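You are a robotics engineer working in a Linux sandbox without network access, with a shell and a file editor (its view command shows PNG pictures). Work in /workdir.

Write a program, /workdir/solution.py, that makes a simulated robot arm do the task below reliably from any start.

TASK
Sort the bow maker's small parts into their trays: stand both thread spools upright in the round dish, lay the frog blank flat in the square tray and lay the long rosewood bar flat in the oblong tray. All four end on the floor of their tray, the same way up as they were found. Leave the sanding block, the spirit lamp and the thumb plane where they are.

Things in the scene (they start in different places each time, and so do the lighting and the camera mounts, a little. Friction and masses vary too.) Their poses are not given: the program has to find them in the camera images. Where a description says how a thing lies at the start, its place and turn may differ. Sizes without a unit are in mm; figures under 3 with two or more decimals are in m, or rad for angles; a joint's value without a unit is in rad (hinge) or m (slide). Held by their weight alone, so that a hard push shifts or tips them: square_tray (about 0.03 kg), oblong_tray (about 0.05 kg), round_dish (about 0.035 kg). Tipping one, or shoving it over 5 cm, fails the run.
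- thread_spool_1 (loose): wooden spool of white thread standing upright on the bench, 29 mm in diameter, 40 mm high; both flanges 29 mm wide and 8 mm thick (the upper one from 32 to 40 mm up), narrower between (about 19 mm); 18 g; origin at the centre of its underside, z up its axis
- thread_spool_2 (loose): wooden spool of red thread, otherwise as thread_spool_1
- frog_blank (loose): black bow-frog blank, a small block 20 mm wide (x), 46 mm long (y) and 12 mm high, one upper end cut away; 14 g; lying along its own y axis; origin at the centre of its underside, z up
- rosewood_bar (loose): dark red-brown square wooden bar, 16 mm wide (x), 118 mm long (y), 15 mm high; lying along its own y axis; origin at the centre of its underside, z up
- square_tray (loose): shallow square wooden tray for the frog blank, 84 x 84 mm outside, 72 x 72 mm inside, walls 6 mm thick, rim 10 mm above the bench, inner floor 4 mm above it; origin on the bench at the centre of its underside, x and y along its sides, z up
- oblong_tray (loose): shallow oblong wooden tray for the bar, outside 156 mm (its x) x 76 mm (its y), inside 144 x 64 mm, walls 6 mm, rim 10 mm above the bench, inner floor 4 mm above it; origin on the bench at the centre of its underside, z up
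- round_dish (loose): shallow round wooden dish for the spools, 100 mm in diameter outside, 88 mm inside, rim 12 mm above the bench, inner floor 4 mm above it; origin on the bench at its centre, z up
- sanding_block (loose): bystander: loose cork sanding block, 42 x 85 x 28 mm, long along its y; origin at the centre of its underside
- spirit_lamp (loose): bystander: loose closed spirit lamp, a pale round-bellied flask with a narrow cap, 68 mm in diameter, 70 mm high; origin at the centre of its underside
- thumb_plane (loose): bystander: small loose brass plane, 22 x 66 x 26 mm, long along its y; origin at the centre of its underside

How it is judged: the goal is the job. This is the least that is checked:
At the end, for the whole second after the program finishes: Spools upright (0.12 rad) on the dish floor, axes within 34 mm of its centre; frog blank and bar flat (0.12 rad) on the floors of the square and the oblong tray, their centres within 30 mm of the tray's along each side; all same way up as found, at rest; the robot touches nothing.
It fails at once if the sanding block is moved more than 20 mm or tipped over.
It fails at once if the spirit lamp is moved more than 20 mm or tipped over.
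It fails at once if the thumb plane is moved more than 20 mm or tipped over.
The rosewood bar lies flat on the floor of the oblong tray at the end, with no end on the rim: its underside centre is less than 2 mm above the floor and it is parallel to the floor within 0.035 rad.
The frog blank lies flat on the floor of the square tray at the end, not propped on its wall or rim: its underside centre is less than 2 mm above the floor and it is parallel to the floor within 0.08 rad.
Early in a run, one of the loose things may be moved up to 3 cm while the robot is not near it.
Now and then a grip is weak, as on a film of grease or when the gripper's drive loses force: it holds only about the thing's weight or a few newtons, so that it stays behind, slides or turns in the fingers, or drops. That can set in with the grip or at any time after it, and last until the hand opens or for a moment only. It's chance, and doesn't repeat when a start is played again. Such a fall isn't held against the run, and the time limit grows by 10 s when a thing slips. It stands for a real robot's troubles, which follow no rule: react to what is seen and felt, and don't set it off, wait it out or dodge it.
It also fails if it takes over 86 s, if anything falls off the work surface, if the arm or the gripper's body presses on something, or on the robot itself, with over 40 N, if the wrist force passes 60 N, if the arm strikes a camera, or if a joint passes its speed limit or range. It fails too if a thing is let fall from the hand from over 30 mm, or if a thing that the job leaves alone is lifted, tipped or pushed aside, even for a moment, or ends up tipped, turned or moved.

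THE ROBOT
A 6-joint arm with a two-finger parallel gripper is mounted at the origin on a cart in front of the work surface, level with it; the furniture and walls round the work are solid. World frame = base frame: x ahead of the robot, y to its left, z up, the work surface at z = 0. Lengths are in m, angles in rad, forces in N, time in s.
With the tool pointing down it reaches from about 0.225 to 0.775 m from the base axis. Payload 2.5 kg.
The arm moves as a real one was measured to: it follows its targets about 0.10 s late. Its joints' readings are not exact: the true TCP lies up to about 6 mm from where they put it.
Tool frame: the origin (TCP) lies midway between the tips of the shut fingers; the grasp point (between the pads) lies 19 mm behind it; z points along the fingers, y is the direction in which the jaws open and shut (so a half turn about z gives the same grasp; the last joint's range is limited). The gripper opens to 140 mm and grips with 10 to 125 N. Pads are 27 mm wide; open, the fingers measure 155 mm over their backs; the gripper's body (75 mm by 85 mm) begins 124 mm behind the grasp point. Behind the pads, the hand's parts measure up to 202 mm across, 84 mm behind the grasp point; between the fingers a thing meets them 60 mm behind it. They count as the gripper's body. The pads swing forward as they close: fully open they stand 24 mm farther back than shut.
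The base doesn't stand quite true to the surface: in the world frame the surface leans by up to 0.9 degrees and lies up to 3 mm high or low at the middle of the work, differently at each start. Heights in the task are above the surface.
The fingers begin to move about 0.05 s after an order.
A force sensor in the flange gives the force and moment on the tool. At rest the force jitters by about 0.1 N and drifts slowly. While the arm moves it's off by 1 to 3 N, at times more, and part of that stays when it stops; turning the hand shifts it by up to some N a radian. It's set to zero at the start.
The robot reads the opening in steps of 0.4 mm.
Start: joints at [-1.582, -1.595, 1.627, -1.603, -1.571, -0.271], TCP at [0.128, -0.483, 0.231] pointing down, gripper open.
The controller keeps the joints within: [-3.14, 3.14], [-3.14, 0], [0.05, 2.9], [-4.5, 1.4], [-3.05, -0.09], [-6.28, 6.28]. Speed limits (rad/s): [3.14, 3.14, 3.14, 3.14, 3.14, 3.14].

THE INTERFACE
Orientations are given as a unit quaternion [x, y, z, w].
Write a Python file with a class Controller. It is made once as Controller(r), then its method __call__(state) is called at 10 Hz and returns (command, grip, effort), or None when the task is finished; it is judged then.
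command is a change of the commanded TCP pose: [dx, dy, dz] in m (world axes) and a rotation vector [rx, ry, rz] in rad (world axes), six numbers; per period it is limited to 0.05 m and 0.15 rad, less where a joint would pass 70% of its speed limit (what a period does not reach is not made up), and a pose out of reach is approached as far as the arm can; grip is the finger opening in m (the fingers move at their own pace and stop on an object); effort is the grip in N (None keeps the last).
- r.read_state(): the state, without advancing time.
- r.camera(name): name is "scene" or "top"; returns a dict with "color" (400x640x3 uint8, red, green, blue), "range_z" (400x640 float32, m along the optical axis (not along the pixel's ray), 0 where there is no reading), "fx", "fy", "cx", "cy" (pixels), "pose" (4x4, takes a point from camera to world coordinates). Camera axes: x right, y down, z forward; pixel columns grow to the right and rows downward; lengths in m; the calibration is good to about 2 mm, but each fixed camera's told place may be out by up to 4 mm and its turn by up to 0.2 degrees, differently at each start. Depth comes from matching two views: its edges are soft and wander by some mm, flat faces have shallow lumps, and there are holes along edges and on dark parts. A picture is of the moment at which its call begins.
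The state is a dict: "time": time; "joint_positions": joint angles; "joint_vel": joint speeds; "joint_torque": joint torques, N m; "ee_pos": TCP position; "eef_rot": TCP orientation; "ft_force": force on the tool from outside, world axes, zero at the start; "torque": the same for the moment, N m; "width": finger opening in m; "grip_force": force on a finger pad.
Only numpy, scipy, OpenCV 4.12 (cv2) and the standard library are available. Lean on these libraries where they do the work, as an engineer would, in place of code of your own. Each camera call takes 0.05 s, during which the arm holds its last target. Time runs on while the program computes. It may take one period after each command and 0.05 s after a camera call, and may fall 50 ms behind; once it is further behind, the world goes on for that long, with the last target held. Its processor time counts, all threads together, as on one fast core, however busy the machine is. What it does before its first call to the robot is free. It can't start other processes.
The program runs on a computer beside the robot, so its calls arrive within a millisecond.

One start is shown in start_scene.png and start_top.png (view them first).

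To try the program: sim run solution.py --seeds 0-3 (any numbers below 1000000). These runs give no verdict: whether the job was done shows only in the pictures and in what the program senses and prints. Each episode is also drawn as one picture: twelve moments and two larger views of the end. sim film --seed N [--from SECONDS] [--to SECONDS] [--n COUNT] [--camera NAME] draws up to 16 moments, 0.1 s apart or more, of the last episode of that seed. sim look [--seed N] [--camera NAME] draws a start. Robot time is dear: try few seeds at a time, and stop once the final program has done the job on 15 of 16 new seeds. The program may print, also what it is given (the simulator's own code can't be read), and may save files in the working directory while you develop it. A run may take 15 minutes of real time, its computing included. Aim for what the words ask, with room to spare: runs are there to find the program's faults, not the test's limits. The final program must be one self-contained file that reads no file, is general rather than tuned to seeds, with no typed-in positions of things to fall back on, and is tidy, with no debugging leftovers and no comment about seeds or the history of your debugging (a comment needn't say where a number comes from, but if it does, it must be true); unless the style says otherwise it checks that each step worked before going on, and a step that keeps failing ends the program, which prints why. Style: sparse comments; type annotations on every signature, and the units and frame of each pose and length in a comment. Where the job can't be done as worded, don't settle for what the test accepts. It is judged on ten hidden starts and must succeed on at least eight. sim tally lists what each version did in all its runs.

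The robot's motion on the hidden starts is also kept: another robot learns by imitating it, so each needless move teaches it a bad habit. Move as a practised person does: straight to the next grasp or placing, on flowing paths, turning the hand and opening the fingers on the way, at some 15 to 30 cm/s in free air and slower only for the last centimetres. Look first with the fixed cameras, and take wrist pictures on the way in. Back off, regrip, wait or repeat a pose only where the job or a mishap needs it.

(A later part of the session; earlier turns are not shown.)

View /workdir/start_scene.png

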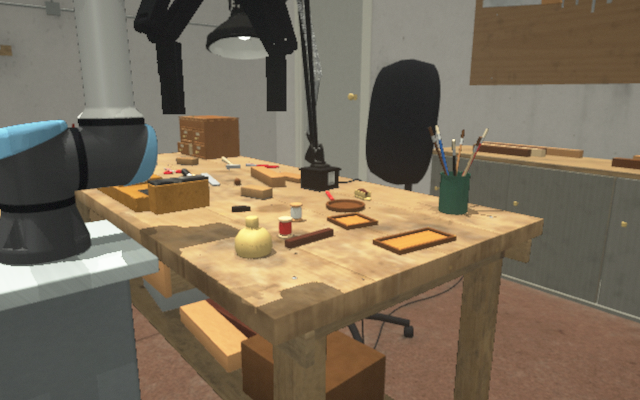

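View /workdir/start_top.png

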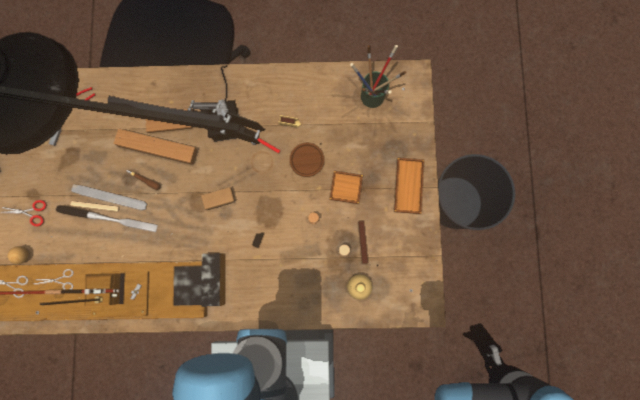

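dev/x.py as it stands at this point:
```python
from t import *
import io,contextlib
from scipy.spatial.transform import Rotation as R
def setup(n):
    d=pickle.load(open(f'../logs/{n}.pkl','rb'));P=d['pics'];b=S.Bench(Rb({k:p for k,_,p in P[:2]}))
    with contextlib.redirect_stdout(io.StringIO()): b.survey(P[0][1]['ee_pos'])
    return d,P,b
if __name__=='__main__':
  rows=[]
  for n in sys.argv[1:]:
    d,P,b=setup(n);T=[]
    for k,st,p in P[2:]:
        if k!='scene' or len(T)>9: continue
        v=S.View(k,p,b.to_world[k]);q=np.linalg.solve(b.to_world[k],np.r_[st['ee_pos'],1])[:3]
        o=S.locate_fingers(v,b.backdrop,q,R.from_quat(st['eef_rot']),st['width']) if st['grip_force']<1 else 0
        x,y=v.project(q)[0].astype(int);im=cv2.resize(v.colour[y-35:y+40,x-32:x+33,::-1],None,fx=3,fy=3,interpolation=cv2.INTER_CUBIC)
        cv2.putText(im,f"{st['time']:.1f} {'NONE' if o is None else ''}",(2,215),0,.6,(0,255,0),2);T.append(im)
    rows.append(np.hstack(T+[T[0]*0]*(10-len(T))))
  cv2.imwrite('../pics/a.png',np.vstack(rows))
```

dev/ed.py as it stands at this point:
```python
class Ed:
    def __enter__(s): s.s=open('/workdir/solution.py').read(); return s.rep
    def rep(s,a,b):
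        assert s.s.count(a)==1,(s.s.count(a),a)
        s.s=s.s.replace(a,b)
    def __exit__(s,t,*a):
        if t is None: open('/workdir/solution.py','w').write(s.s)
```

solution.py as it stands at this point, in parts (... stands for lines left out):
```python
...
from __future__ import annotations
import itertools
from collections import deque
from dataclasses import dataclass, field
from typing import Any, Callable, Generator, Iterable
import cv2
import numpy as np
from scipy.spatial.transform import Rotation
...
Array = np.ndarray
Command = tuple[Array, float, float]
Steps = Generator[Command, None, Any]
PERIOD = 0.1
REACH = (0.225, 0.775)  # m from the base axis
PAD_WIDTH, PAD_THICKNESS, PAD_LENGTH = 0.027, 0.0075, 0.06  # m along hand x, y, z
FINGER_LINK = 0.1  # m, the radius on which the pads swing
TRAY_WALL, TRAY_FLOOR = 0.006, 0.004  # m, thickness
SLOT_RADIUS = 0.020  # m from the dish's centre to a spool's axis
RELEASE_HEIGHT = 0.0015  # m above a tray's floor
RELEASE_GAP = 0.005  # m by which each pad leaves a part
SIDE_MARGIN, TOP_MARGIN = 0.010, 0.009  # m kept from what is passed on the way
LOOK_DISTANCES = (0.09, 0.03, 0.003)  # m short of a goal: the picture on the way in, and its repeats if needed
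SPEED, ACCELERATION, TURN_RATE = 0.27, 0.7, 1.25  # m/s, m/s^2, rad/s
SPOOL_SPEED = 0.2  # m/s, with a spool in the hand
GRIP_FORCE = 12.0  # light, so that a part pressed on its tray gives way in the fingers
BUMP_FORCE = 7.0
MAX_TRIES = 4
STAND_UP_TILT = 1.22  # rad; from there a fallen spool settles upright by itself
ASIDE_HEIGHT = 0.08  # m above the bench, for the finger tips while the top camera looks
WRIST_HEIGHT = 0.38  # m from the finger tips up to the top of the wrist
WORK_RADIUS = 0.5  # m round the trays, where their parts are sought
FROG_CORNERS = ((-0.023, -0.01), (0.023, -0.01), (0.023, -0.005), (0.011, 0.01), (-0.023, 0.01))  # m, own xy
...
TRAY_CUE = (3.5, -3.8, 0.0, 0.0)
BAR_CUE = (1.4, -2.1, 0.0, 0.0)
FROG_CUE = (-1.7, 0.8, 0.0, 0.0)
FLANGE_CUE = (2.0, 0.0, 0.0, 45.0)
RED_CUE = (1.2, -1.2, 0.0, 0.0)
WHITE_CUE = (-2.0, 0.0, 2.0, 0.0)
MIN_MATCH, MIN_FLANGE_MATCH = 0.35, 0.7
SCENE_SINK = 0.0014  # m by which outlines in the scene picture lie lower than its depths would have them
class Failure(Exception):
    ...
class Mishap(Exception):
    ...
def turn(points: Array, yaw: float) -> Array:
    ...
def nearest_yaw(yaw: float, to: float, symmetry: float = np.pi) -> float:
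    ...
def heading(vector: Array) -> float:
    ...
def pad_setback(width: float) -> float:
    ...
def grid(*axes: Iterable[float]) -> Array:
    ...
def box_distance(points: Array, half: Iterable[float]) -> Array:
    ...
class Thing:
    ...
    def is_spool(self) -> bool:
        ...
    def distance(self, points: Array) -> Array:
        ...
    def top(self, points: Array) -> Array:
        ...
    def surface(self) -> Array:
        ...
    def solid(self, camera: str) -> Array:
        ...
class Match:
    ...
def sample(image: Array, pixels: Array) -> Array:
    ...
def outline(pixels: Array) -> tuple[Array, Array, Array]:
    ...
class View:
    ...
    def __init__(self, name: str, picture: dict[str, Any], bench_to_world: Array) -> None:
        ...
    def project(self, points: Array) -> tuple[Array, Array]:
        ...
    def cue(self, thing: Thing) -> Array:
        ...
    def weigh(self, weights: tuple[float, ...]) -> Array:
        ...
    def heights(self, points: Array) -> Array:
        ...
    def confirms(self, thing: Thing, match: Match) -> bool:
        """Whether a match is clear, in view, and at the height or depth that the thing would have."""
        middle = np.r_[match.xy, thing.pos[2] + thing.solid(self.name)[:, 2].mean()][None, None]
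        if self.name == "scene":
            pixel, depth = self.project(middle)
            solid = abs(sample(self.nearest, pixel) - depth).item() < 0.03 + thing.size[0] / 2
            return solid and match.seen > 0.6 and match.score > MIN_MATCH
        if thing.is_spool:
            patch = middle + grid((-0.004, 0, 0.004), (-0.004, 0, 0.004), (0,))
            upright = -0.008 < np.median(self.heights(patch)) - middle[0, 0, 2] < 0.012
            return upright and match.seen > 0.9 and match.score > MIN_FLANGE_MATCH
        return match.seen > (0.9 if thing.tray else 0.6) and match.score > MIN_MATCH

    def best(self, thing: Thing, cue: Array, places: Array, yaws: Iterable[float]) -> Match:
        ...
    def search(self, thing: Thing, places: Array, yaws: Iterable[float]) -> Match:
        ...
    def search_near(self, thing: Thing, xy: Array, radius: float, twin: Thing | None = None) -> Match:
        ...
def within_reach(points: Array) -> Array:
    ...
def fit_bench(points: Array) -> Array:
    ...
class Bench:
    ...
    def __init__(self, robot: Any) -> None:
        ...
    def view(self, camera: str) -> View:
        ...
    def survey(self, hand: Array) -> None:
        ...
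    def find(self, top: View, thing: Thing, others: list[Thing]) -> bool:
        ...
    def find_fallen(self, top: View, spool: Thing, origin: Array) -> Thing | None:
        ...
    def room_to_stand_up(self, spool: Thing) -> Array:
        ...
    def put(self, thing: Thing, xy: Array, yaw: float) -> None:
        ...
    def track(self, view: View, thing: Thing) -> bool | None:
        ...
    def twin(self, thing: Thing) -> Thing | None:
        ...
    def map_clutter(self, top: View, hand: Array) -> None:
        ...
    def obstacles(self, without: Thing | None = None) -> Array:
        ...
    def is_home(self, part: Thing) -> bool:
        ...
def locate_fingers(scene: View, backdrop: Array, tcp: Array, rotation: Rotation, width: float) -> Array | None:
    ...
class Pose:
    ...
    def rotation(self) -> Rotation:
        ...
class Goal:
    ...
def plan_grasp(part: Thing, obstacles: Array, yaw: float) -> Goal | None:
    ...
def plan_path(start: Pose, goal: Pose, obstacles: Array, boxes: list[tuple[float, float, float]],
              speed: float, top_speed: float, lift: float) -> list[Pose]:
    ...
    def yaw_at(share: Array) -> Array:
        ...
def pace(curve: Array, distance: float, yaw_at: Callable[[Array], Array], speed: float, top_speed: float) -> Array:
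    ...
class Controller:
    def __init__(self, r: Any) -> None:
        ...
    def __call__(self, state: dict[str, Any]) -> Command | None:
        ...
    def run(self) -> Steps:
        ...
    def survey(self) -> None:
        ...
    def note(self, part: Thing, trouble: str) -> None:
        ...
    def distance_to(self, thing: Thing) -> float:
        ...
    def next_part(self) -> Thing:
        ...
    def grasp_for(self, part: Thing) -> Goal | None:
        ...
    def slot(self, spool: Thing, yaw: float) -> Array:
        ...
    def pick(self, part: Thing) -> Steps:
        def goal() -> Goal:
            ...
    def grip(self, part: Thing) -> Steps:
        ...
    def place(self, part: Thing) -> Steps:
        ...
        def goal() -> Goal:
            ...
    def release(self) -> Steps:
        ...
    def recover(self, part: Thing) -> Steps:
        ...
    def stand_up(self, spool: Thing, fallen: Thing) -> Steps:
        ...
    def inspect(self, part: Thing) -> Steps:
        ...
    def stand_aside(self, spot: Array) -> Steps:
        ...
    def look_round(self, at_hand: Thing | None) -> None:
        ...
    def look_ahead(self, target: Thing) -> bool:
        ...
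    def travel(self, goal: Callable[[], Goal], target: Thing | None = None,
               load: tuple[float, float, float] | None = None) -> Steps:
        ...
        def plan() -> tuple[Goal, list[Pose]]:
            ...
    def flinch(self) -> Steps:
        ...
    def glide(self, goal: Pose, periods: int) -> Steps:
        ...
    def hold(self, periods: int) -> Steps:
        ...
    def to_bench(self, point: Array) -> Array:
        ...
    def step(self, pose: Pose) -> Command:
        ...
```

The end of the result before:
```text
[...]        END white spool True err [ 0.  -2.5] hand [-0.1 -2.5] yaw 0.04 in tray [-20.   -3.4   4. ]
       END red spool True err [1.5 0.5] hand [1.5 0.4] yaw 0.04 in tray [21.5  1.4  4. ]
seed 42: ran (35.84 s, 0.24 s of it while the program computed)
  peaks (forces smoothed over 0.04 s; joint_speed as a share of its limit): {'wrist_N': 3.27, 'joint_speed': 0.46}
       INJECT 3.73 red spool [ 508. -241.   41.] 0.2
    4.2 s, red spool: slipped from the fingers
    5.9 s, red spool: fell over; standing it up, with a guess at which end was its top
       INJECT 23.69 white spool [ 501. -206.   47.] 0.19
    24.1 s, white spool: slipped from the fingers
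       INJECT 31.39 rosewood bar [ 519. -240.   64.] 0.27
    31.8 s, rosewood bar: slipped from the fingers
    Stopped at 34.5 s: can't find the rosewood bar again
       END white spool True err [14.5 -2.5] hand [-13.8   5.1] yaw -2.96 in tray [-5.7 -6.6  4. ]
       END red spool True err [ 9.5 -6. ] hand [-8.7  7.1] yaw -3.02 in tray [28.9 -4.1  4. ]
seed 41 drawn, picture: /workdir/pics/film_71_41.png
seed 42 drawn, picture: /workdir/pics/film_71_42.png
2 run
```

```bash
cd /workdir/dev; python3 - <<'E'
from x import *
import glob,os
for f in sorted(glob.glob('../logs/*.pkl'),key=os.path.getmtime)[-2:]:
    d,P,b=setup(f[-10:-4])
    if d['log'][-1][0]['time']<40: continue
    print(f,b.to_world['scene'][:3]*1e3,b.parts[1].pos*1e3,b.parts[1].yaw);T=[]
    for k,st,p in P[2:]:
        if k=='scene' and st['grip_force']<1:
            v=S.View(k,p,b.to_world[k]);q=np.linalg.solve(b.to_world[k],np.r_[st['ee_pos'],1])[:3]
            o=S.locate_fingers(v,b.backdrop,q,R.from_quat(st['eef_rot']),st['width']);print(round(st['time'],1),None if o is None else o*1e3,q*1e3)
    for st,o,h,p in d['log']:
        if 28.3<st['time']<29.8 or 34<st['time']<37.2: print(round(st['time'],2),st['ee_pos']*1e3,p*1e3,st['ft_force'],round(st['width']*1e3,1))
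    for k,st,p in P:
        if k=='top' and st['time']>22: T.append(cv2.resize(p['color'][150:300,250:400,::-1],None,fx=2.5,fy=2.5));print('pic',st['time'])
    cv2.imwrite('../pics/a.png',np.hstack(T[:5]))
E
cd ..; sim film --seed 41 --from 28.6 --to 29.7 --n 4
```

View /workdir/pics/a.png

```text
../logs/181652.pkl [[1000.     0.     0.     3.5]
 [   0.  1000.     0.    -3. ]
 [   2.7  -13.9 1000.     1.3]] [ 427.9 -112.9    0. ] 0.34387902047863905
1.7 [ 0.9 -5.3  6.7] [ 343.7 -346.2  111.7]
16.1 None [ 386.7 -225.4   66.8]
20.5 [ 4.7 -3.5  6.2] [494.2 -37.6  55.3]
24.7 [ 3.5 -3.9  6.1] [383.1 -70.7  64. ]
28.3 [ 5.4 -4.1  6. ] [ 511.1 -110.4   53.4]
31.2 [ 1.5 -4.8  6.8] [ 287.9 -173.1   66.9]
35.8 [ 1.4 -6.4  7.3] [ 478.5 -193.6   28.4]
39.9 [ 2.  -5.   6.2] [ 357.7 -160.9   55.4]
28.31 [ 514.6 -113.4   57.6] [ 468.3 -110.9   52.2] [ 2.3 -2.3  0.4] 46.1
28.51 [ 486.9 -112.5   55.3] [ 443.3 -108.    45.6] [ 3.3 -3.2  0.4] 46.1
28.61 [ 464.1 -109.9   49.4] [ 421.3 -105.4   39. ] [ 0.1 -1.4 -1.5] 46.1
28.71 [ 440.1 -107.    42.8] [ 405.8 -103.6   32.5] [ 0.4 -2.6  1.1] 46.1
28.81 [ 419.4 -104.6   36.2] [ 395.9 -102.5   25.8] [ 1.  -2.4  0.6] 46.1
28.91 [ 404.5 -102.8   29.4] [ 391.5 -102.    18.5] [ 0.9 -2.1  0.1] 46.1
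29.01 [ 395.2 -101.7   22.5] [ 391.4 -101.9   12.4] [ 0.3 -1.8  0.3] 46.1
29.11 [ 391.1 -101.1   15.5] [ 391.4 -101.9    7.9] [ 0.6 -1.9  0.3] 46.1
29.21 [ 390.3 -101.     9.7] [ 391.4 -101.9    5.5] [ 1.1 -2.3  0.7] 46.1
29.31 [ 390.7 -101.8    6.2] [ 391.4 -101.9   20.5] [-4.5 -2.2 26.1] 46.1
29.41 [ 390.5 -101.5    8. ] [ 391.4 -101.9   20.5] [-0.  -1.8 -3. ] 46.1
29.51 [ 390.5 -101.2   16.2] [ 391.3 -102.    23.9] [ 0.8 -2.   0.7] 54.8
29.61 [ 390.2 -101.1   18.8] [ 390.5 -102.5   33.9] [ 0.9 -1.9 -0.3] 55.9
29.71 [ 389.8 -101.1   23.4] [ 386.4 -105.    50. ] [ 0.5 -1.6 -1.5] 55.9
34.06 [ 582.4 -363.5   27.4] [ 589.4 -370.5   17.5] [ 0.7 -1.7 -0.8] 15.1
34.16 [ 587.  -367.4   23.2] [ 589.6 -370.7   13.8] [ 0.5 -1.9 -0.3] 15.1
34.26 [ 589.  -369.1   18.8] [ 589.6 -370.7   12. ] [ 0.5 -1.9 -0.7] 15.1
34.36 [ 589.4 -369.4   15.4] [ 589.6 -370.7   12. ] [ 0.4 -1.9 -1.4] 15.1
34.46 [ 589.5 -369.5   13.9] [ 589.6 -370.7   12. ] [ 0.5 -2.  -0.1] 24.2
34.61 [ 589.6 -369.6   13.8] [ 589.6 -370.7   15.4] [ 0.4 -1.8  0. ] 26.1
34.71 [ 589.5 -369.5   14.6] [ 589.6 -370.6   24.4] [ 0.5 -1.7 -0.4] 26.1
34.81 [ 589.4 -369.4   18.8] [ 586.1 -365.    31.2] [-0.3 -2.3 -1.2] 26.1
34.91 [ 588.6 -368.2   26.7] [ 577.9 -352.    35.1] [ 0.6 -2.2 -0.1] 26.1
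35.01 [ 584.5 -361.5   32.9] [ 566.1 -333.    37. ] [ 1.1 -3.4 -0.1] 35.9
35.11 [ 576.1 -348.    36.5] [ 552.3 -310.9   37.3] [ 0.8 -2.4  0.7] 46.1
35.21 [ 564.4 -329.    38.1] [ 538.5 -288.7   36.8] [ 1.5 -3.1  0.1] 46.1
35.31 [ 550.9 -307.3   38.1] [ 524.8 -266.6   36.2] [ 0.5 -2.7 -0.4] 46.1
35.41 [ 537.2 -285.2   37.4] [ 511.  -244.5   35.6] [ 0.3 -2.  -0.3] 46.1
35.51 [ 523.4 -263.    36.5] [ 497.2 -222.4   35. ] [ 0.2 -1.7  0.5] 46.1
35.61 [ 509.6 -240.9   35.5] [ 483.4 -200.3   34.4] [ 2.1 -3.2 -0.3] 46.1
35.71 [ 495.8 -218.7   34.6] [ 469.6 -178.1   33.8] [ 1.6 -2.3  0.7] 46.1
35.81 [ 482.  -196.6   33.6] [ 455.9 -156.1   32.6] [ 0.8 -2.9  0.9] 46.1
36.01 [ 467.  -171.6   32.3] [ 444.6 -137.9   30.4] [ 1.2 -4.8  0.8] 46.1
36.11 [ 456.7 -152.7   30.1] [ 436.5 -125.    27.3] [ 0.3 -2.7 -0.6] 46.1
36.21 [ 446.3 -135.4   27.5] [ 431.1 -116.3   23. ] [ 0.2 -2.   0.3] 46.1
36.31 [ 438.5 -122.9   24. ] [ 429.  -112.9   16.6] [ 0.1 -1.8  0.4] 46.1
36.41 [ 433.6 -115.    19.3] [ 429.  -112.9   11. ] [ 0.2 -2.1  0.2] 46.1
36.51 [ 431.4 -111.7   13.3] [ 429.  -112.9    7.3] [ 0.6 -1.5  0.6] 46.1
36.61 [ 431.  -111.2    8. ] [ 429.  -112.9    5.5] [ 0.5 -1.6  0.2] 46.1
36.71 [ 431.  -111.1    4.6] [ 429.  -112.9    5.5] [ 0.4 -1.8 -0. ] 46.1
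36.81 [ 430.9 -111.1    2.9] [ 429.  -112.9    5.5] [ 0.8 -2.  -0.4] 35.9
36.96 [ 431.1 -111.2    2.7] [ 429.  -112.9    8.8] [ 0.2 -1.5  2.4] 18.9
37.06 [ 430.9 -111.1    3.4] [ 429.  -112.9   18. ] [ 1.1 -1.4 -0.5] 18.9
37.16 [ 430.8 -111.     7.7] [ 431.9 -114.7   26. ] [ 1.  -1.8 -1.2] 18.9
pic 24.0583
pic 25.7583
pic 27.4583
pic 28.3583
pic 30.8083
pic 31.2083
pic 32.2583
pic 34.4583
pic 35.8583
pic 36.8083
pic 39.3583
pic 39.9583
pic 40.9083
picture: /workdir/pics/part_2_41.png
```

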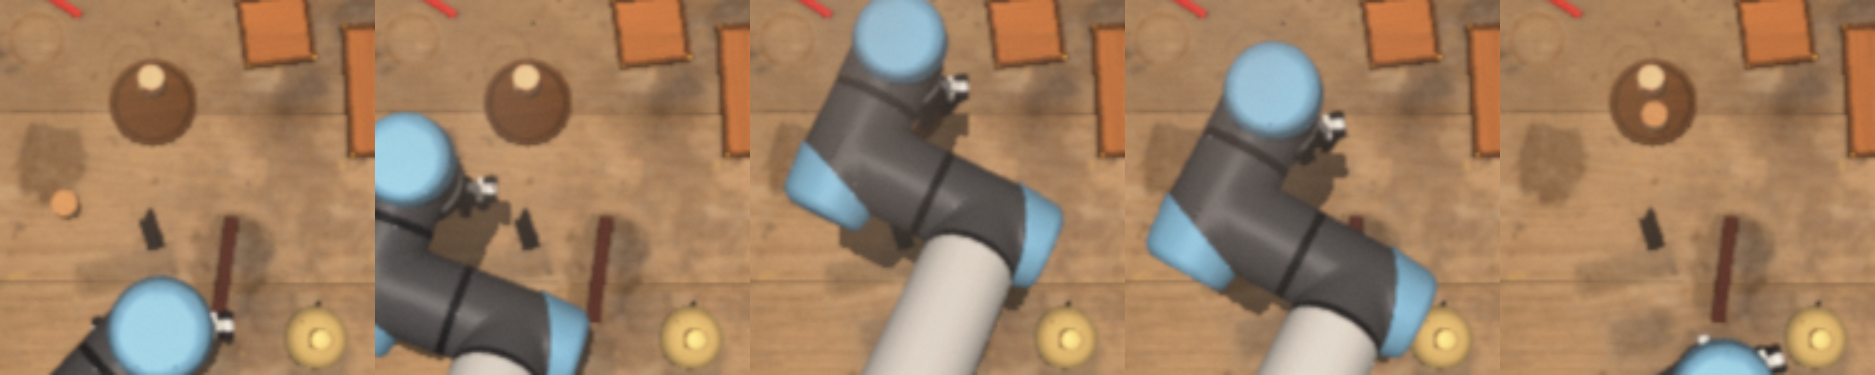

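```bash
cd /workdir/dev; python3 - <<'E'
from x import *
d,P,b=setup('181652');f=b.parts[1];T=[]
for k,st,p in [P[1]]+P[2:]:
    if k=='scene':
        v=S.View(k,p,b.to_world[k]);h=v.best(f,v.cue(f),(f.pos[:2]+f.scene_bias)[None],(f.yaw,));m=v.search_near(f,h.xy,.036)
        mid=np.r_[m.xy,.006][None,None];px,dep=v.project(mid)
        print(round(st['time'],1),np.round([h.score*100,h.seen*100,m.score*100,m.seen*100]),(m.xy-h.xy)*1e3,(S.sample(v.nearest,px)-dep)*1e3,v.heights(mid)*1e3,S.sample(v.cue(f),px)-np.median(v.cue(f)[200:260,260:420]))
        if st['time']<.5 or 28<st['time']<29: T.append(draw(b,v,np.s_[180:250,230:330],9))
cv2.imwrite('../pics/a.png',np.hstack(T))
E
```

View /workdir/pics/a.png

```text
0.1 [30. 36. 33. 39.] [ 1. -0.] [[-237.8]] [[66.2]] [[-0.1]]
1.7 [13. 15. 21. 21.] [-1.  -3.5] [[-231.4]] [[65.8]] [[0.2]]
16.1 [19. 26. 31. 36.] [2. 1.] [[-236.1]] [[65.3]] [[-0.]]
18.3 [23. 33. 32. 44.] [ 2.5 -1. ] [[-235.2]] [[65.9]] [[-0.1]]
20.5 [17. 26. 29. 36.] [1.5 0.5] [[-235.9]] [[65.5]] [[-0.1]]
24.7 [15. 23. 37. 70.] [-41.5   2. ] [[-0.6]] [[1.5]] [[0.7]]
26.5 [24. 43. 33. 60.] [36.5  8. ] [[-24.4]] [[-0.9]] [[0.6]]
28.3 [14. 19. 44. 70.] [-36.5  11. ] [[1.4]] [[0.4]] [[0.7]]
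31.2 [27. 35. 34. 46.] [3.5 3.5] [[-238.9]] [[64.2]] [[-0.]]
33.5 [16. 23. 31. 36.] [ 1.  -0.5] [[-235.7]] [[66.1]] [[0.1]]
35.8 [20. 25. 31. 36.] [-1.5 -3.5] [[-231.5]] [[64.8]] [[0.3]]
39.9 [-1. 26. 77. 61.] [ 25.5 -26.5] [[-18.6]] [[8.8]] [[1.7]]
```

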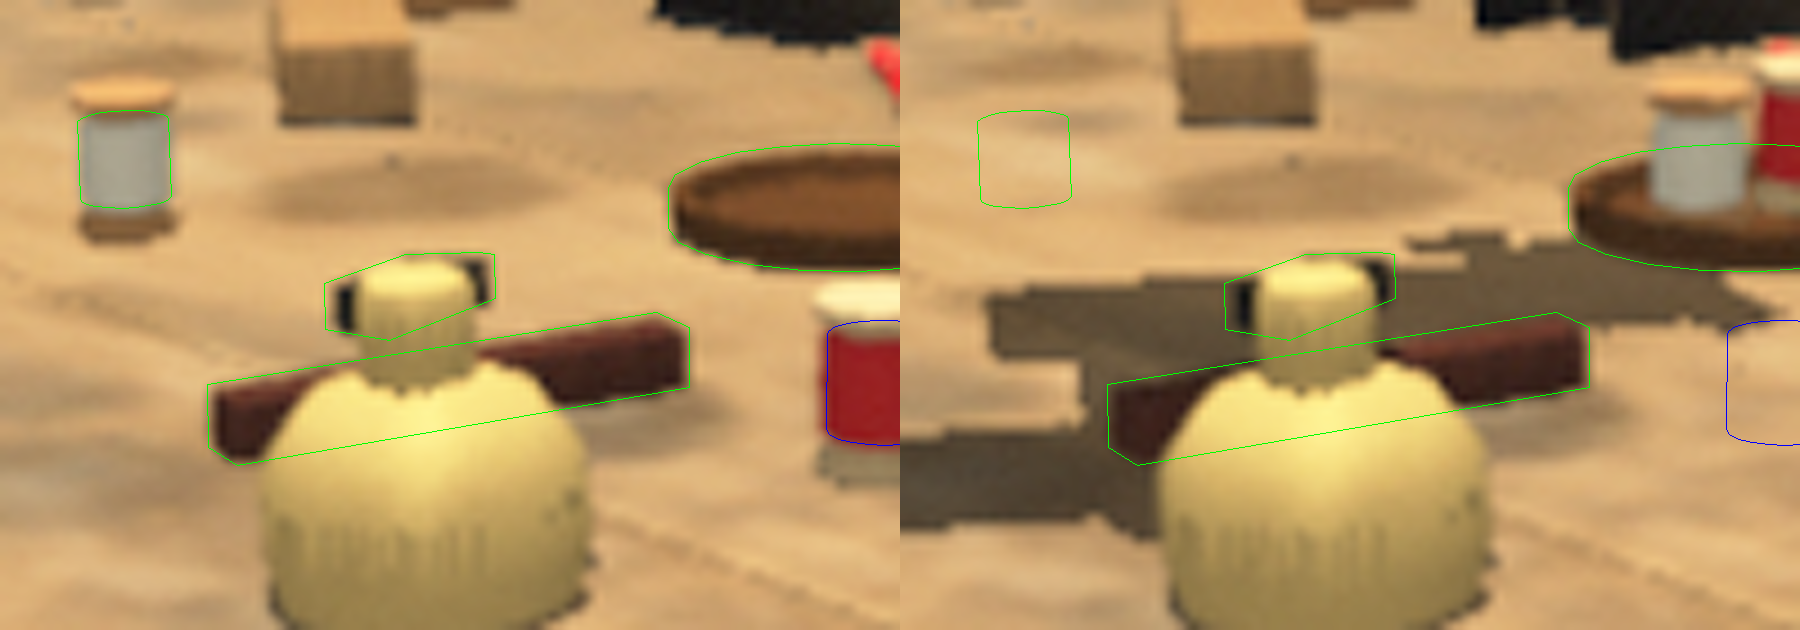

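```bash
cd /workdir/dev; cat > z.py <<'E'
from x import *
import glob
G={};
for f in sorted(glob.glob('../logs/*.pkl')):
    d,P,b=setup(f[-10:-4]);first={}
    for st,o,h,p in d['log']:
        if h: first.setdefault(h,st['time'])
    for k,st,p in P[1:]:
        v=S.View(k,p,b.to_world[k])
        for t in b.things:
            gone=st['time']>first.get(t.name,99)-.6
            if k=='top':
                if not gone: b.track(v,t)
                continue
            h=v.best(t,v.cue(t),(t.pos[:2]+t.scene_bias)[None],(t.yaw,));m=v.search_near(t,h.xy,.036,b.twin(t))
            mid=np.r_[m.xy,t.solid(k)[:,2].mean()][None,None];H=v.heights(mid).item()*1e3
            far=np.linalg.norm(m.xy-h.xy)>.008 and m.score>max(h.score+.15,.4)
            if v.confirms(t,m):
                if far: print(f[-10:-4],round(st['time'],1),t.name,'GONE' if gone else '',(m.xy-h.xy)*1e3,np.round([h.score*100,h.seen*100,m.score*100,m.seen*100]),round(H,1))
                elif not gone: G.setdefault(t.name,[]).append((H,m.score*100))
for k,v in G.items(): print(k,len(v),np.percentile(v,[0,5,50,100],axis=0).T.ravel())
E
python3 z.py
```

```text
181652 24.7 white spool GONE [ 38. -26.] [  4. 100.  60. 100.] 23.1
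181652 28.3 frog blank  [-36.5  11. ] [14. 19. 44. 70.] 0.4
262334 1.7 white spool  [ -6.5 -26.5] [ -6.  80.  74. 100.] 21.1
581387 2.0 white spool  [ 8.5 14.5] [ 44. 100.  77. 100.] 23.1
947549 2.0 oblong tray  [-19.  20.] [ -8. 100.  70. 100.] 3.0
oblong tray 93 [ 1.3  2.   4.2 12.2 56.2 62.3 73.5 82.9]
round dish 91 [ 0.7  1.6  4.8 15.7 35.2 43.  57.9 80.6]
square tray 90 [ 0.   1.9  3.9 11.7 55.7 56.9 69.  81.9]
rosewood bar 51 [ 5.7  8.6 10.7 12.3 56.2 61.8 71.  84.4]
frog blank 60 [ 1.5  6.7  9.2 12.1 37.1 45.9 67.7 79.2]
white spool 40 [20.8 21.  22.  23.2 62.3 64.4 71.9 78.1]
red spool 24 [22.  22.3 22.7 23.5 65.7 70.1 78.9 86.8]
```

```bash
cd /workdir/dev; python3 - <<'E'
from ed import Ed
with Ed() as rep:
    rep('''            solid = abs(sample(self.nearest, pixel) - depth).item() < 0.03 + thing.size[0] / 2
            return solid and match''','''            in_range = abs(sample(self.nearest, pixel) - depth).item() < 0.03 + thing.size[0] / 2
            shadow = thing.tray is not None and self.heights(middle).item() < thing.pos[2] + 0.004
            return in_range and not shadow and match''')
E
python3 z.py | head -5; cd ..; awk 'length>120' solution.py; md5sum solution.py; sim run solution.py --seeds 100-107
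```

```text
181652 24.7 white spool GONE [ 38. -26.] [  4. 100.  60. 100.] 23.1
262334 1.7 white spool  [ -6.5 -26.5] [ -6.  80.  74. 100.] 21.1
581387 2.0 white spool  [ 8.5 14.5] [ 44. 100.  77. 100.] 23.1
947549 2.0 oblong tray  [-19.  20.] [ -8. 100.  70. 100.] 3.0
oblong tray 93 [ 1.3  2.   4.2 12.2 56.2 62.3 73.5 82.9]
27ddac90b4bd48902bb2db0b108fcd7b  solution.py
seed 100: ran (23.67 s, 0.28 s of it while the program computed)
  peaks (forces smoothed over 0.04 s; joint_speed as a share of its limit): {'wrist_N': 2.92, 'joint_speed': 0.27}
  printed:
    15.6 s, frog blank: slipped from the fingers
    All four parts are in their trays after 22.3 s.
seed 101: ran (21.8 s, 0.25 s of it while the program computed)
  peaks (forces smoothed over 0.04 s; joint_speed as a share of its limit): {'wrist_N': 2.93, 'joint_speed': 0.34}
  printed:
    All four parts are in their trays after 20.4 s.
seed 102: ran (22.16 s, 0.21 s of it while the program computed)
  peaks (forces smoothed over 0.04 s; joint_speed as a share of its limit): {'wrist_N': 3.07, 'joint_speed': 0.25}
  printed:
    All four parts are in their trays after 20.8 s.
seed 103: ran (21.2 s, 0.3 s of it while the program computed)
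  peaks (forces smoothed over 0.04 s; joint_speed as a share of its limit): {'wrist_N': 3.13, 'joint_speed': 0.28}
  printed:
    All four parts are in their trays after 19.9 s.
seed 104: ran (22.02 s, 0.27 s of it while the program computed)
  peaks (forces smoothed over 0.04 s; joint_speed as a share of its limit): {'wrist_N': 2.87, 'joint_speed': 0.34}
  printed:
    All four parts are in their trays after 20.7 s.
seed 105: ran (19.46 s, 0.11 s of it while the program computed)
  peaks (forces smoothed over 0.04 s; joint_speed as a share of its limit): {'wrist_N': 2.9, 'joint_speed': 0.3}
  printed:
    All four parts are in their trays after 18.1 s.
seed 106: ran (20.91 s, 0.16 s of it while the program computed)
  peaks (forces smoothed over 0.04 s; joint_speed as a share of its limit): {'wrist_N': 3.04, 'joint_speed': 0.27}
  printed:
    All four parts are in their trays after 19.6 s.
seed 107: ran (22.4 s, 0.1 s of it while the program computed)
  peaks (forces smoothed over 0.04 s; joint_speed as a share of its limit): {'wrist_N': 3.02, 'joint_speed': 0.27}
  printed:
    All four parts are in their trays after 21.0 s.
seed 100 drawn, picture: /workdir/pics/film_79_100.png
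seed 101 drawn, picture: /workdir/pics/film_79_101.png
seed 102 drawn, picture: /workdir/pics/film_79_102.png
seed 103 drawn, picture: /workdir/pics/film_79_103.png
seed 104 drawn, picture: /workdir/pics/film_79_104.png
seed 105 drawn, picture: /workdir/pics/film_79_105.png
seed 106 drawn, picture: /workdir/pics/film_79_106.png
seed 107 drawn, picture: /workdir/pics/film_79_107.png
8 run
```

```bash
cd /workdir; sim run solution.py --seeds 108-115 | grep -v printed; python3 - <<'E'
import cv2,numpy as np,glob
for name,seeds in(('a',range(100,108)),('b',range(108,116))):
    T=[]
    for n in seeds:
        im=cv2.imread(glob.glob(f'pics/film_*_{n}.png')[0])
        t=np.hstack([cv2.resize(im[770:1010,210:450],(400,400),interpolation=cv2.INTER_CUBIC),cv2.resize(im[850:990,790:1070],(590,400),interpolation=cv2.INTER_CUBIC)])
        cv2.putText(t,str(n),(5,25),0,.8,(0,255,0),2);T.append(t)
    cv2.imwrite(f'pics/{name}.png',np.vstack([np.hstack(T[i:i+2]) for i in(0,2,4,6)]))
E
sim tally | tail -30
```

View /workdir/pics/a.png

View /workdir/pics/b.png

```text
seed 108: ran (21.12 s, 0.28 s of it while the program computed)
  peaks (forces smoothed over 0.04 s; joint_speed as a share of its limit): {'wrist_N': 2.89, 'joint_speed': 0.27}
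    All four parts are in their trays after 19.8 s.
seed 109: ran (21.26 s, 0.31 s of it while the program computed)
  peaks (forces smoothed over 0.04 s; joint_speed as a share of its limit): {'wrist_N': 3.01, 'joint_speed': 0.25}
    All four parts are in their trays after 19.9 s.
seed 110: ran (19.67 s, 0.27 s of it while the program computed)
  peaks (forces smoothed over 0.04 s; joint_speed as a share of its limit): {'wrist_N': 3.04, 'joint_speed': 0.25}
    All four parts are in their trays after 18.3 s.
seed 111: ran (20.99 s, 0.29 s of it while the program computed)
  peaks (forces smoothed over 0.04 s; joint_speed as a share of its limit): {'wrist_N': 2.99, 'joint_speed': 0.42}
    All four parts are in their trays after 19.6 s.
seed 112: ran (24.52 s, 0.17 s of it while the program computed)
  peaks (forces smoothed over 0.04 s; joint_speed as a share of its limit): {'wrist_N': 3.07, 'joint_speed': 0.26}
    11.6 s, rosewood bar: slipped from the fingers
    All four parts are in their trays after 23.2 s.
seed 113: ran (21.71 s, 0.11 s of it while the program computed)
  peaks (forces smoothed over 0.04 s; joint_speed as a share of its limit): {'wrist_N': 2.98, 'joint_speed': 0.25}
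    All four parts are in their trays after 20.4 s.
seed 114: ran (21.05 s, 0.15 s of it while the program computed)
  peaks (forces smoothed over 0.04 s; joint_speed as a share of its limit): {'wrist_N': 2.91, 'joint_speed': 0.26}
    All four parts are in their trays after 19.7 s.
seed 115: ran (23.52 s, 0.62 s of it while the program computed)
  peaks (forces smoothed over 0.04 s; joint_speed as a share of its limit): {'wrist_N': 2.94, 'joint_speed': 0.38}
    All four parts are in their trays after 22.2 s.
seed 108 drawn, picture: /workdir/pics/film_87_108.png
seed 109 drawn, picture: /workdir/pics/film_87_109.png
seed 110 drawn, picture: /workdir/pics/film_87_110.png
seed 111 drawn, picture: /workdir/pics/film_87_111.png
seed 112 drawn, picture: /workdir/pics/film_87_112.png
seed 113 drawn, picture: /workdir/pics/film_87_113.png
seed 114 drawn, picture: /workdir/pics/film_87_114.png
seed 115 drawn, picture: /workdir/pics/film_87_115.png
8 run
version 1, dev/cap.py: 12 runs, on seeds 0-11; peak wrist force 0 N, highest fall 0 mm, largest shift of a thing to be left alone 0 mm
version 2, dev/probe.py: 1 runs, on seeds 0; peak wrist force 62 N, highest fall 0 mm, largest shift of a thing to be left alone 0 mm
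version 3, dev/probe.py: 6 runs, on seeds 0-5; peak wrist force 12 N, highest fall 0 mm, largest shift of a thing to be left alone 0 mm
version 4, solution.py: 3 runs, on seeds 0-2; peak wrist force 8 N, highest fall 0 mm, largest shift of a thing to be left alone 0 mm
version 5, dev/run.py: 8 runs, on seeds 3-10; peak wrist force 24 N, highest fall 1 mm, largest shift of a thing to be left alone 0 mm
version 6, dev/run.py: 10 runs, on seeds 11-20; peak wrist force 15 N, highest fall 1 mm, largest shift of a thing to be left alone 0 mm
version 7, dev/drop.py: 13 runs, on seeds 21-26,40-42; peak wrist force 31 N, highest fall 20 mm, largest shift of a thing to be left alone 0 mm
version 8, dev/drop2.py: 10 runs, on seeds 22-29; peak wrist force 66 N, highest fall 20 mm, largest shift of a thing to be left alone 0 mm
version 9, dev/run.py: 8 runs, on seeds 30-37; peak wrist force 22 N, highest fall 1 mm, largest shift of a thing to be left alone 0 mm
version 10, solution.py as it stands: 16 runs, on seeds 100-115; peak wrist force 3 N, highest fall 3 mm, largest shift of a thing to be left alone 0 mm
```

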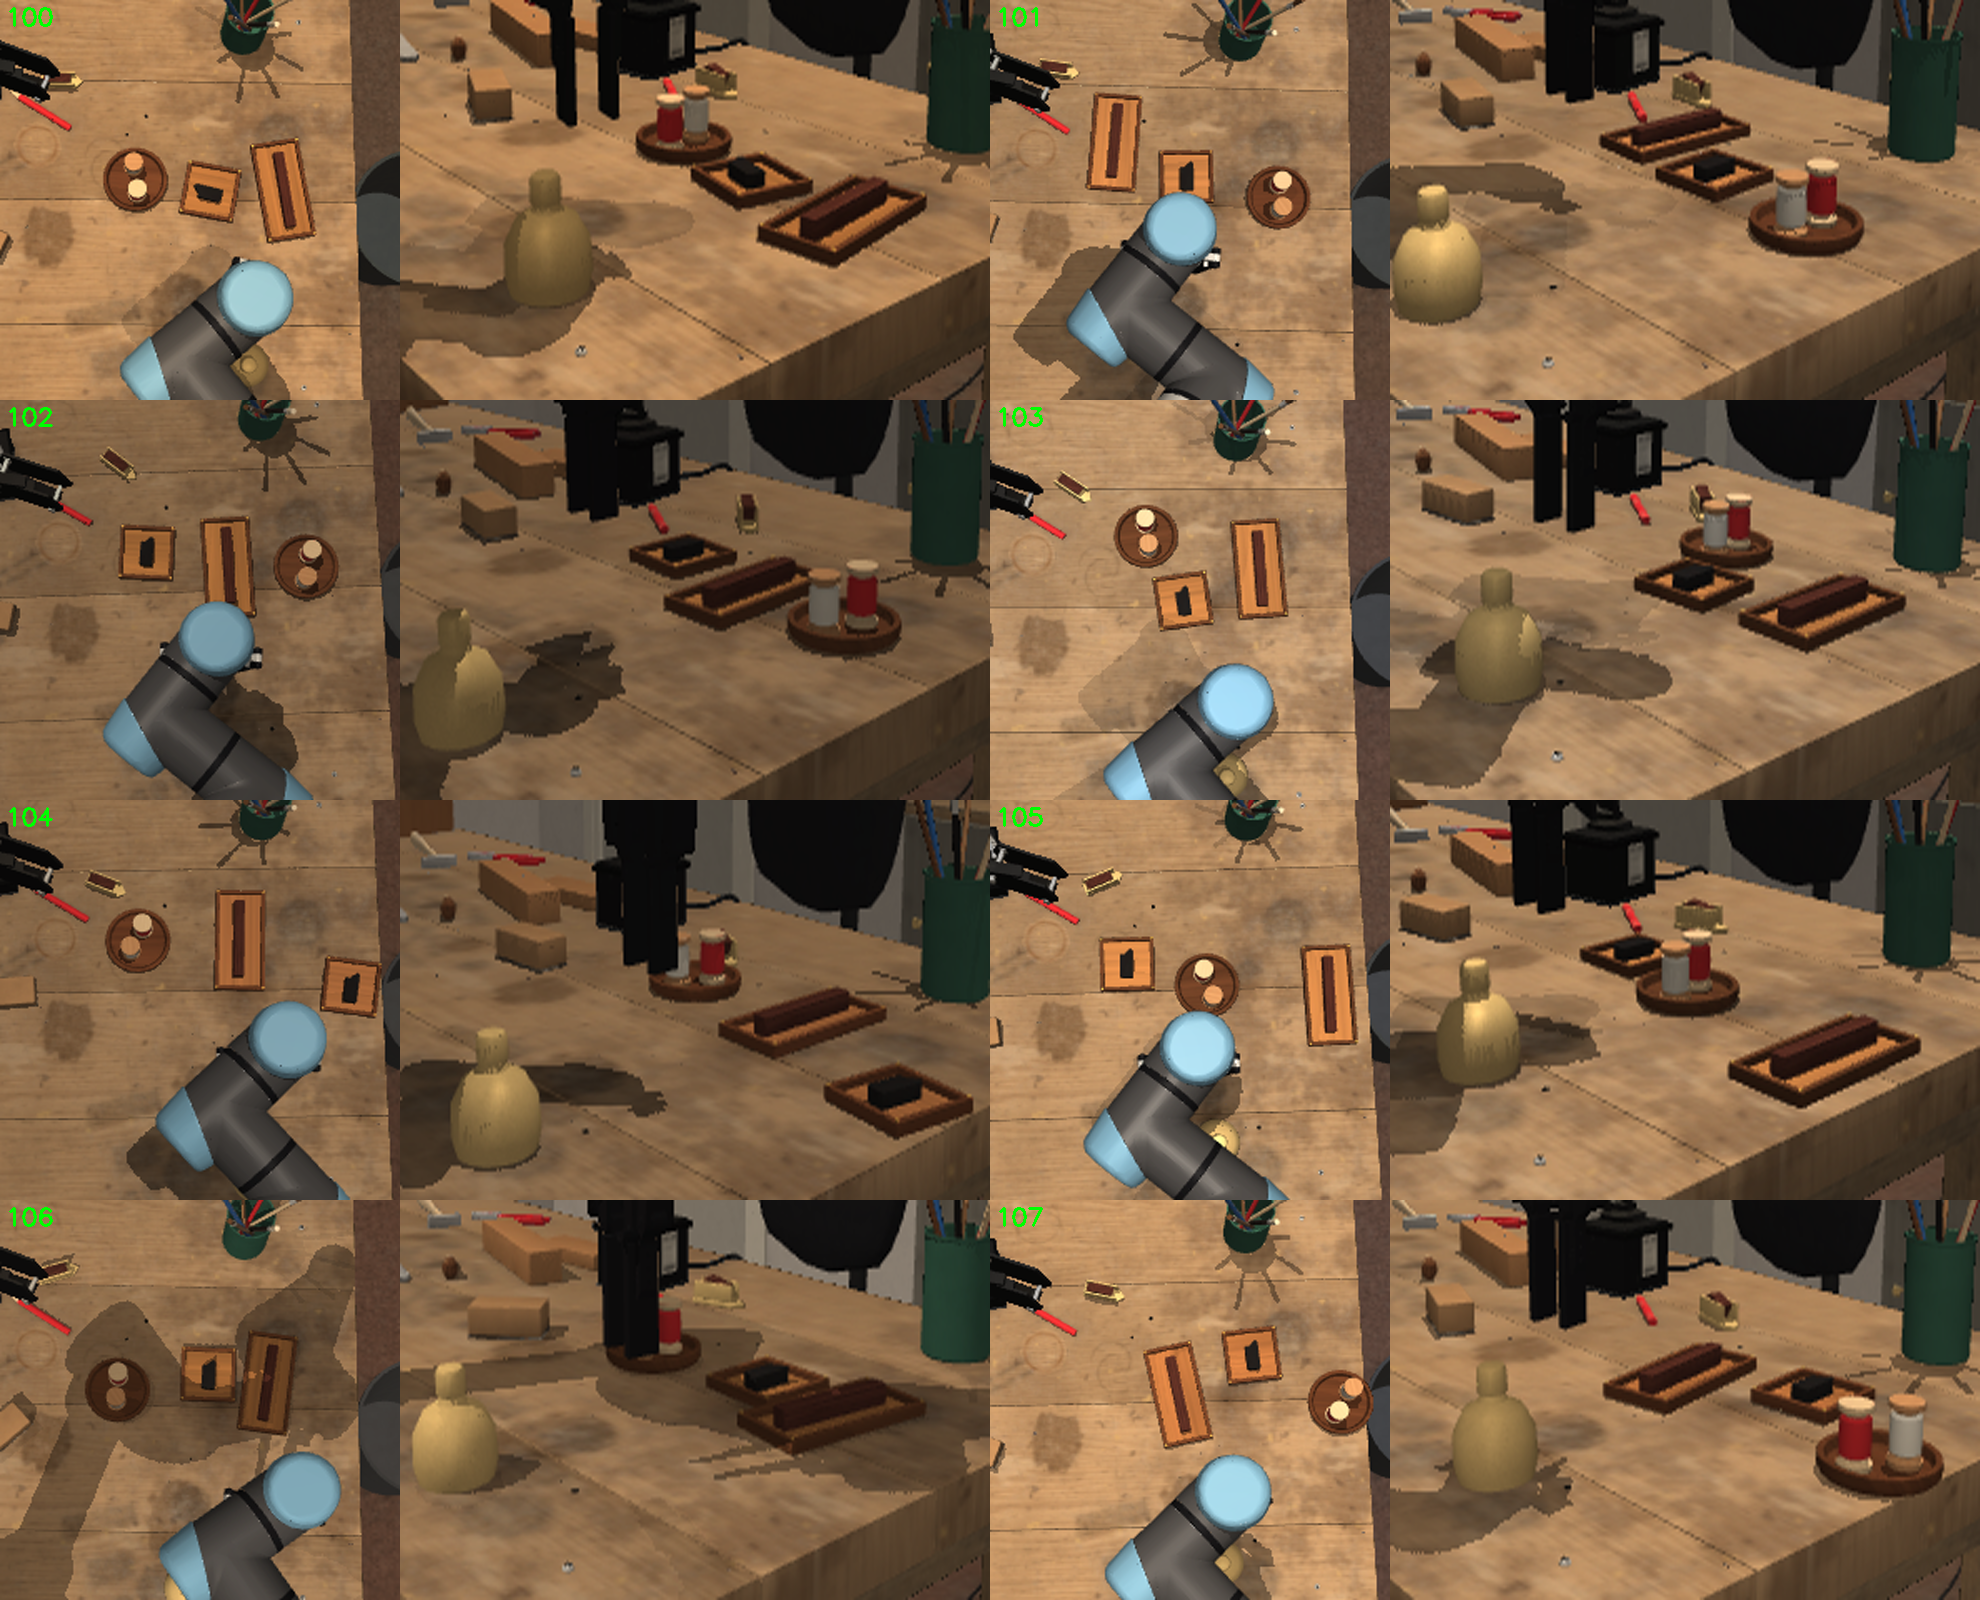

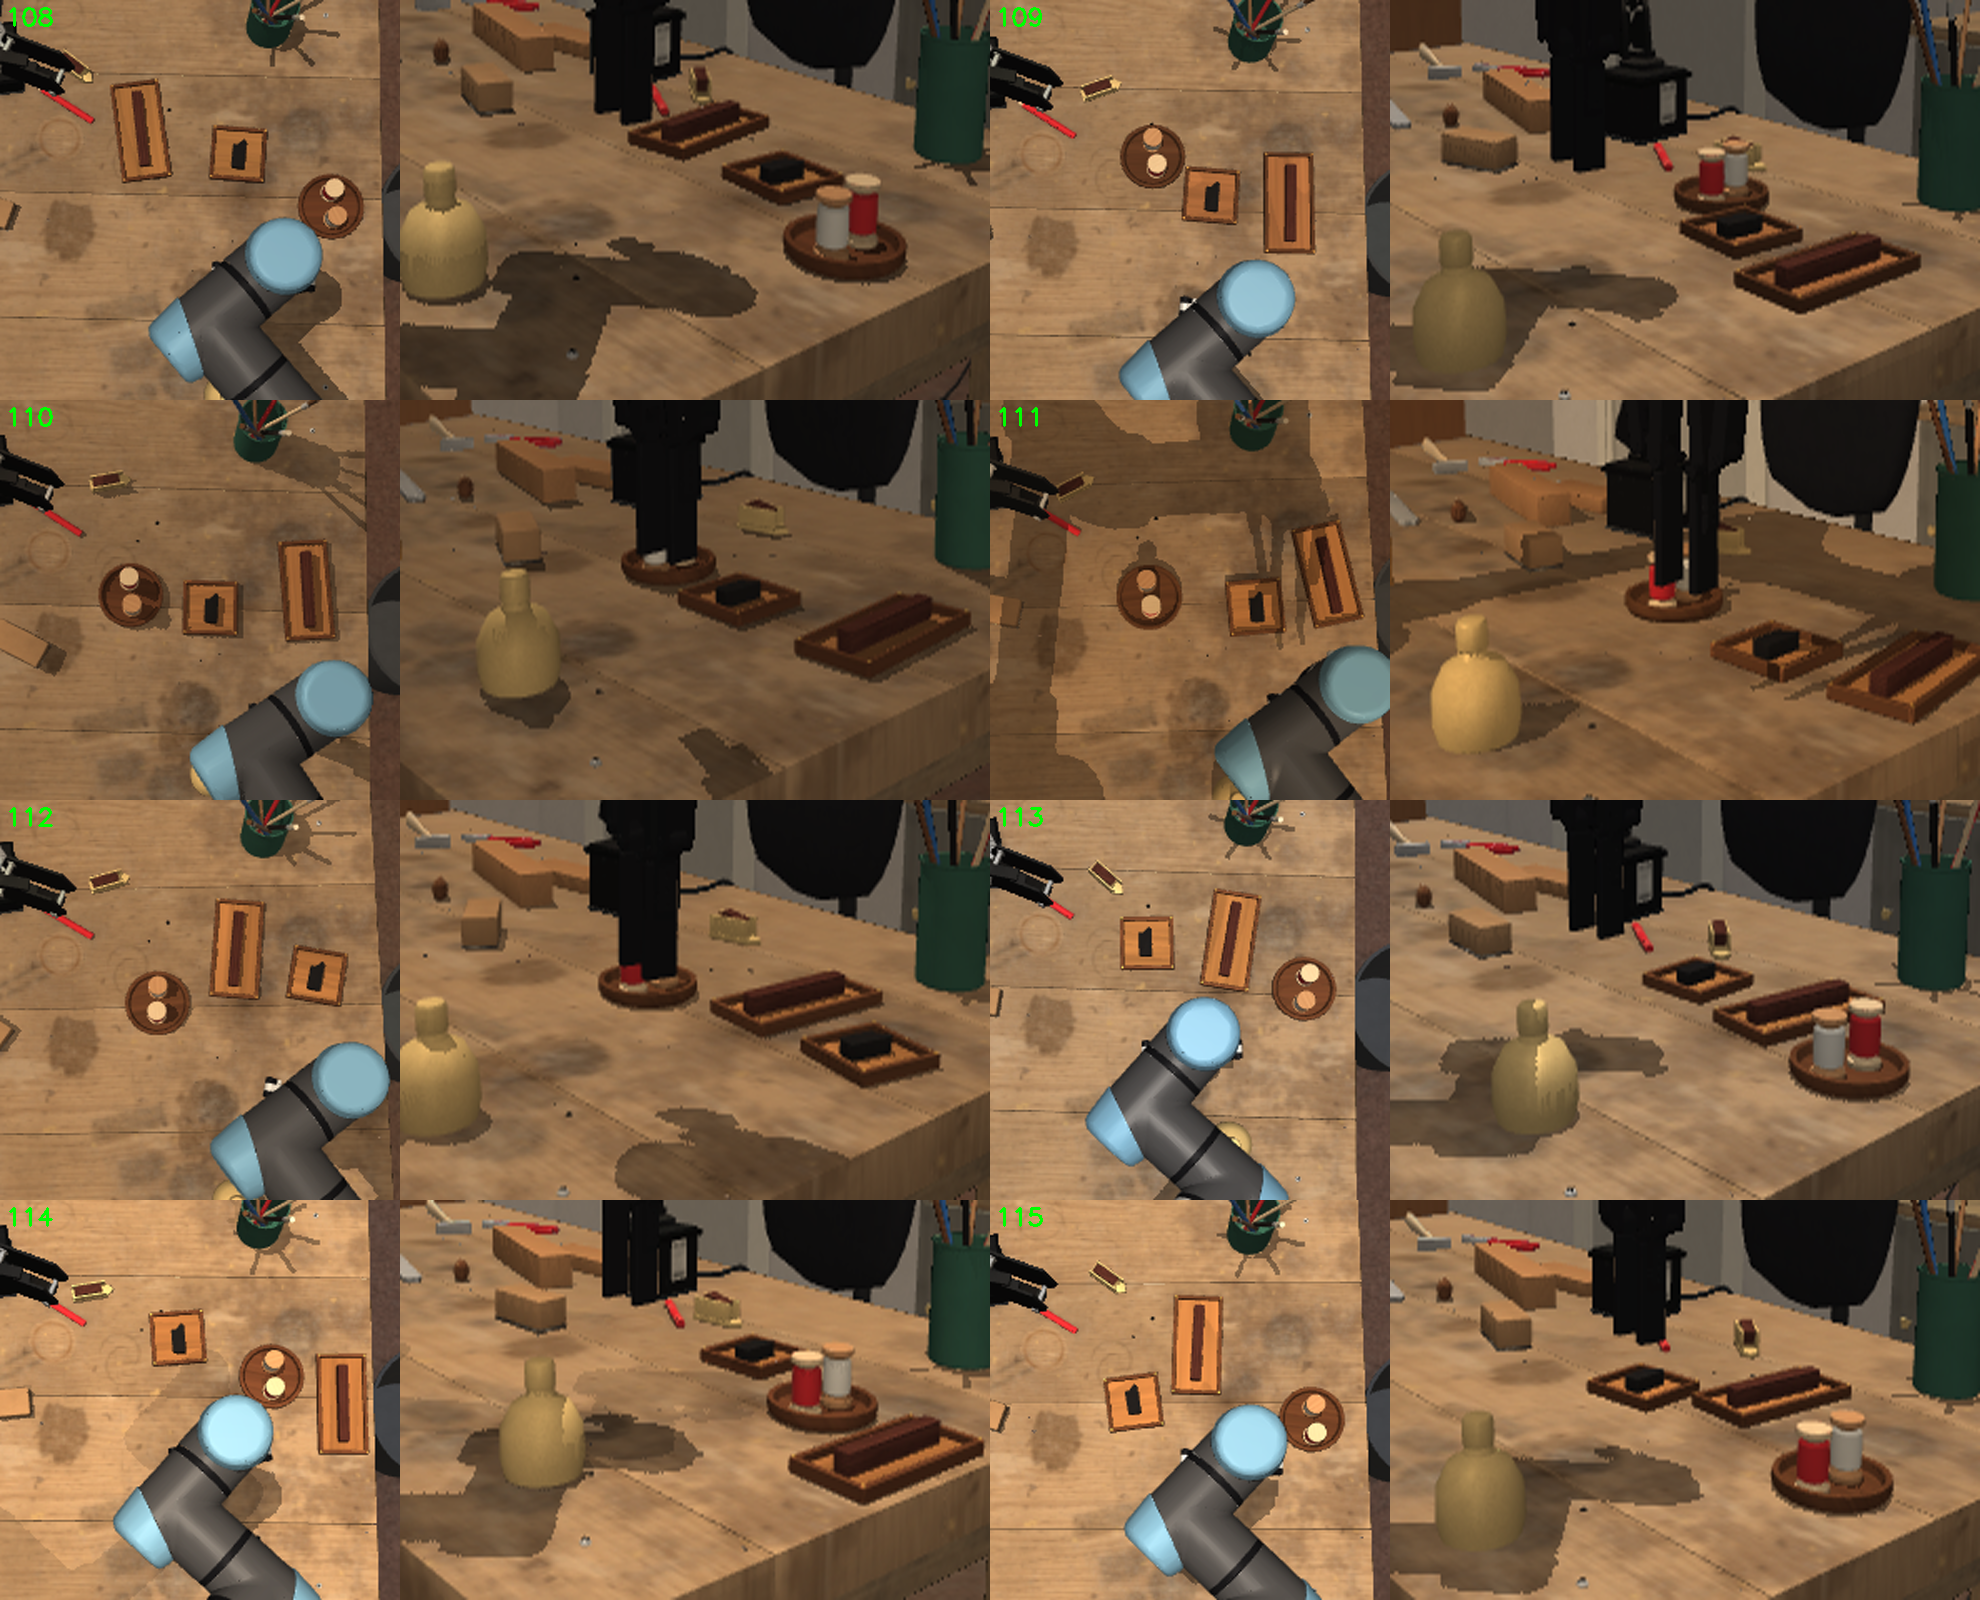

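```bash
cd /workdir; rm -rf logs data __pycache__ dev/__pycache__; md5sum solution.py; grep -nciE "debug|seed|open\(" solution.py
```

```text
27ddac90b4bd48902bb2db0b108fcd7b  solution.py
0
```

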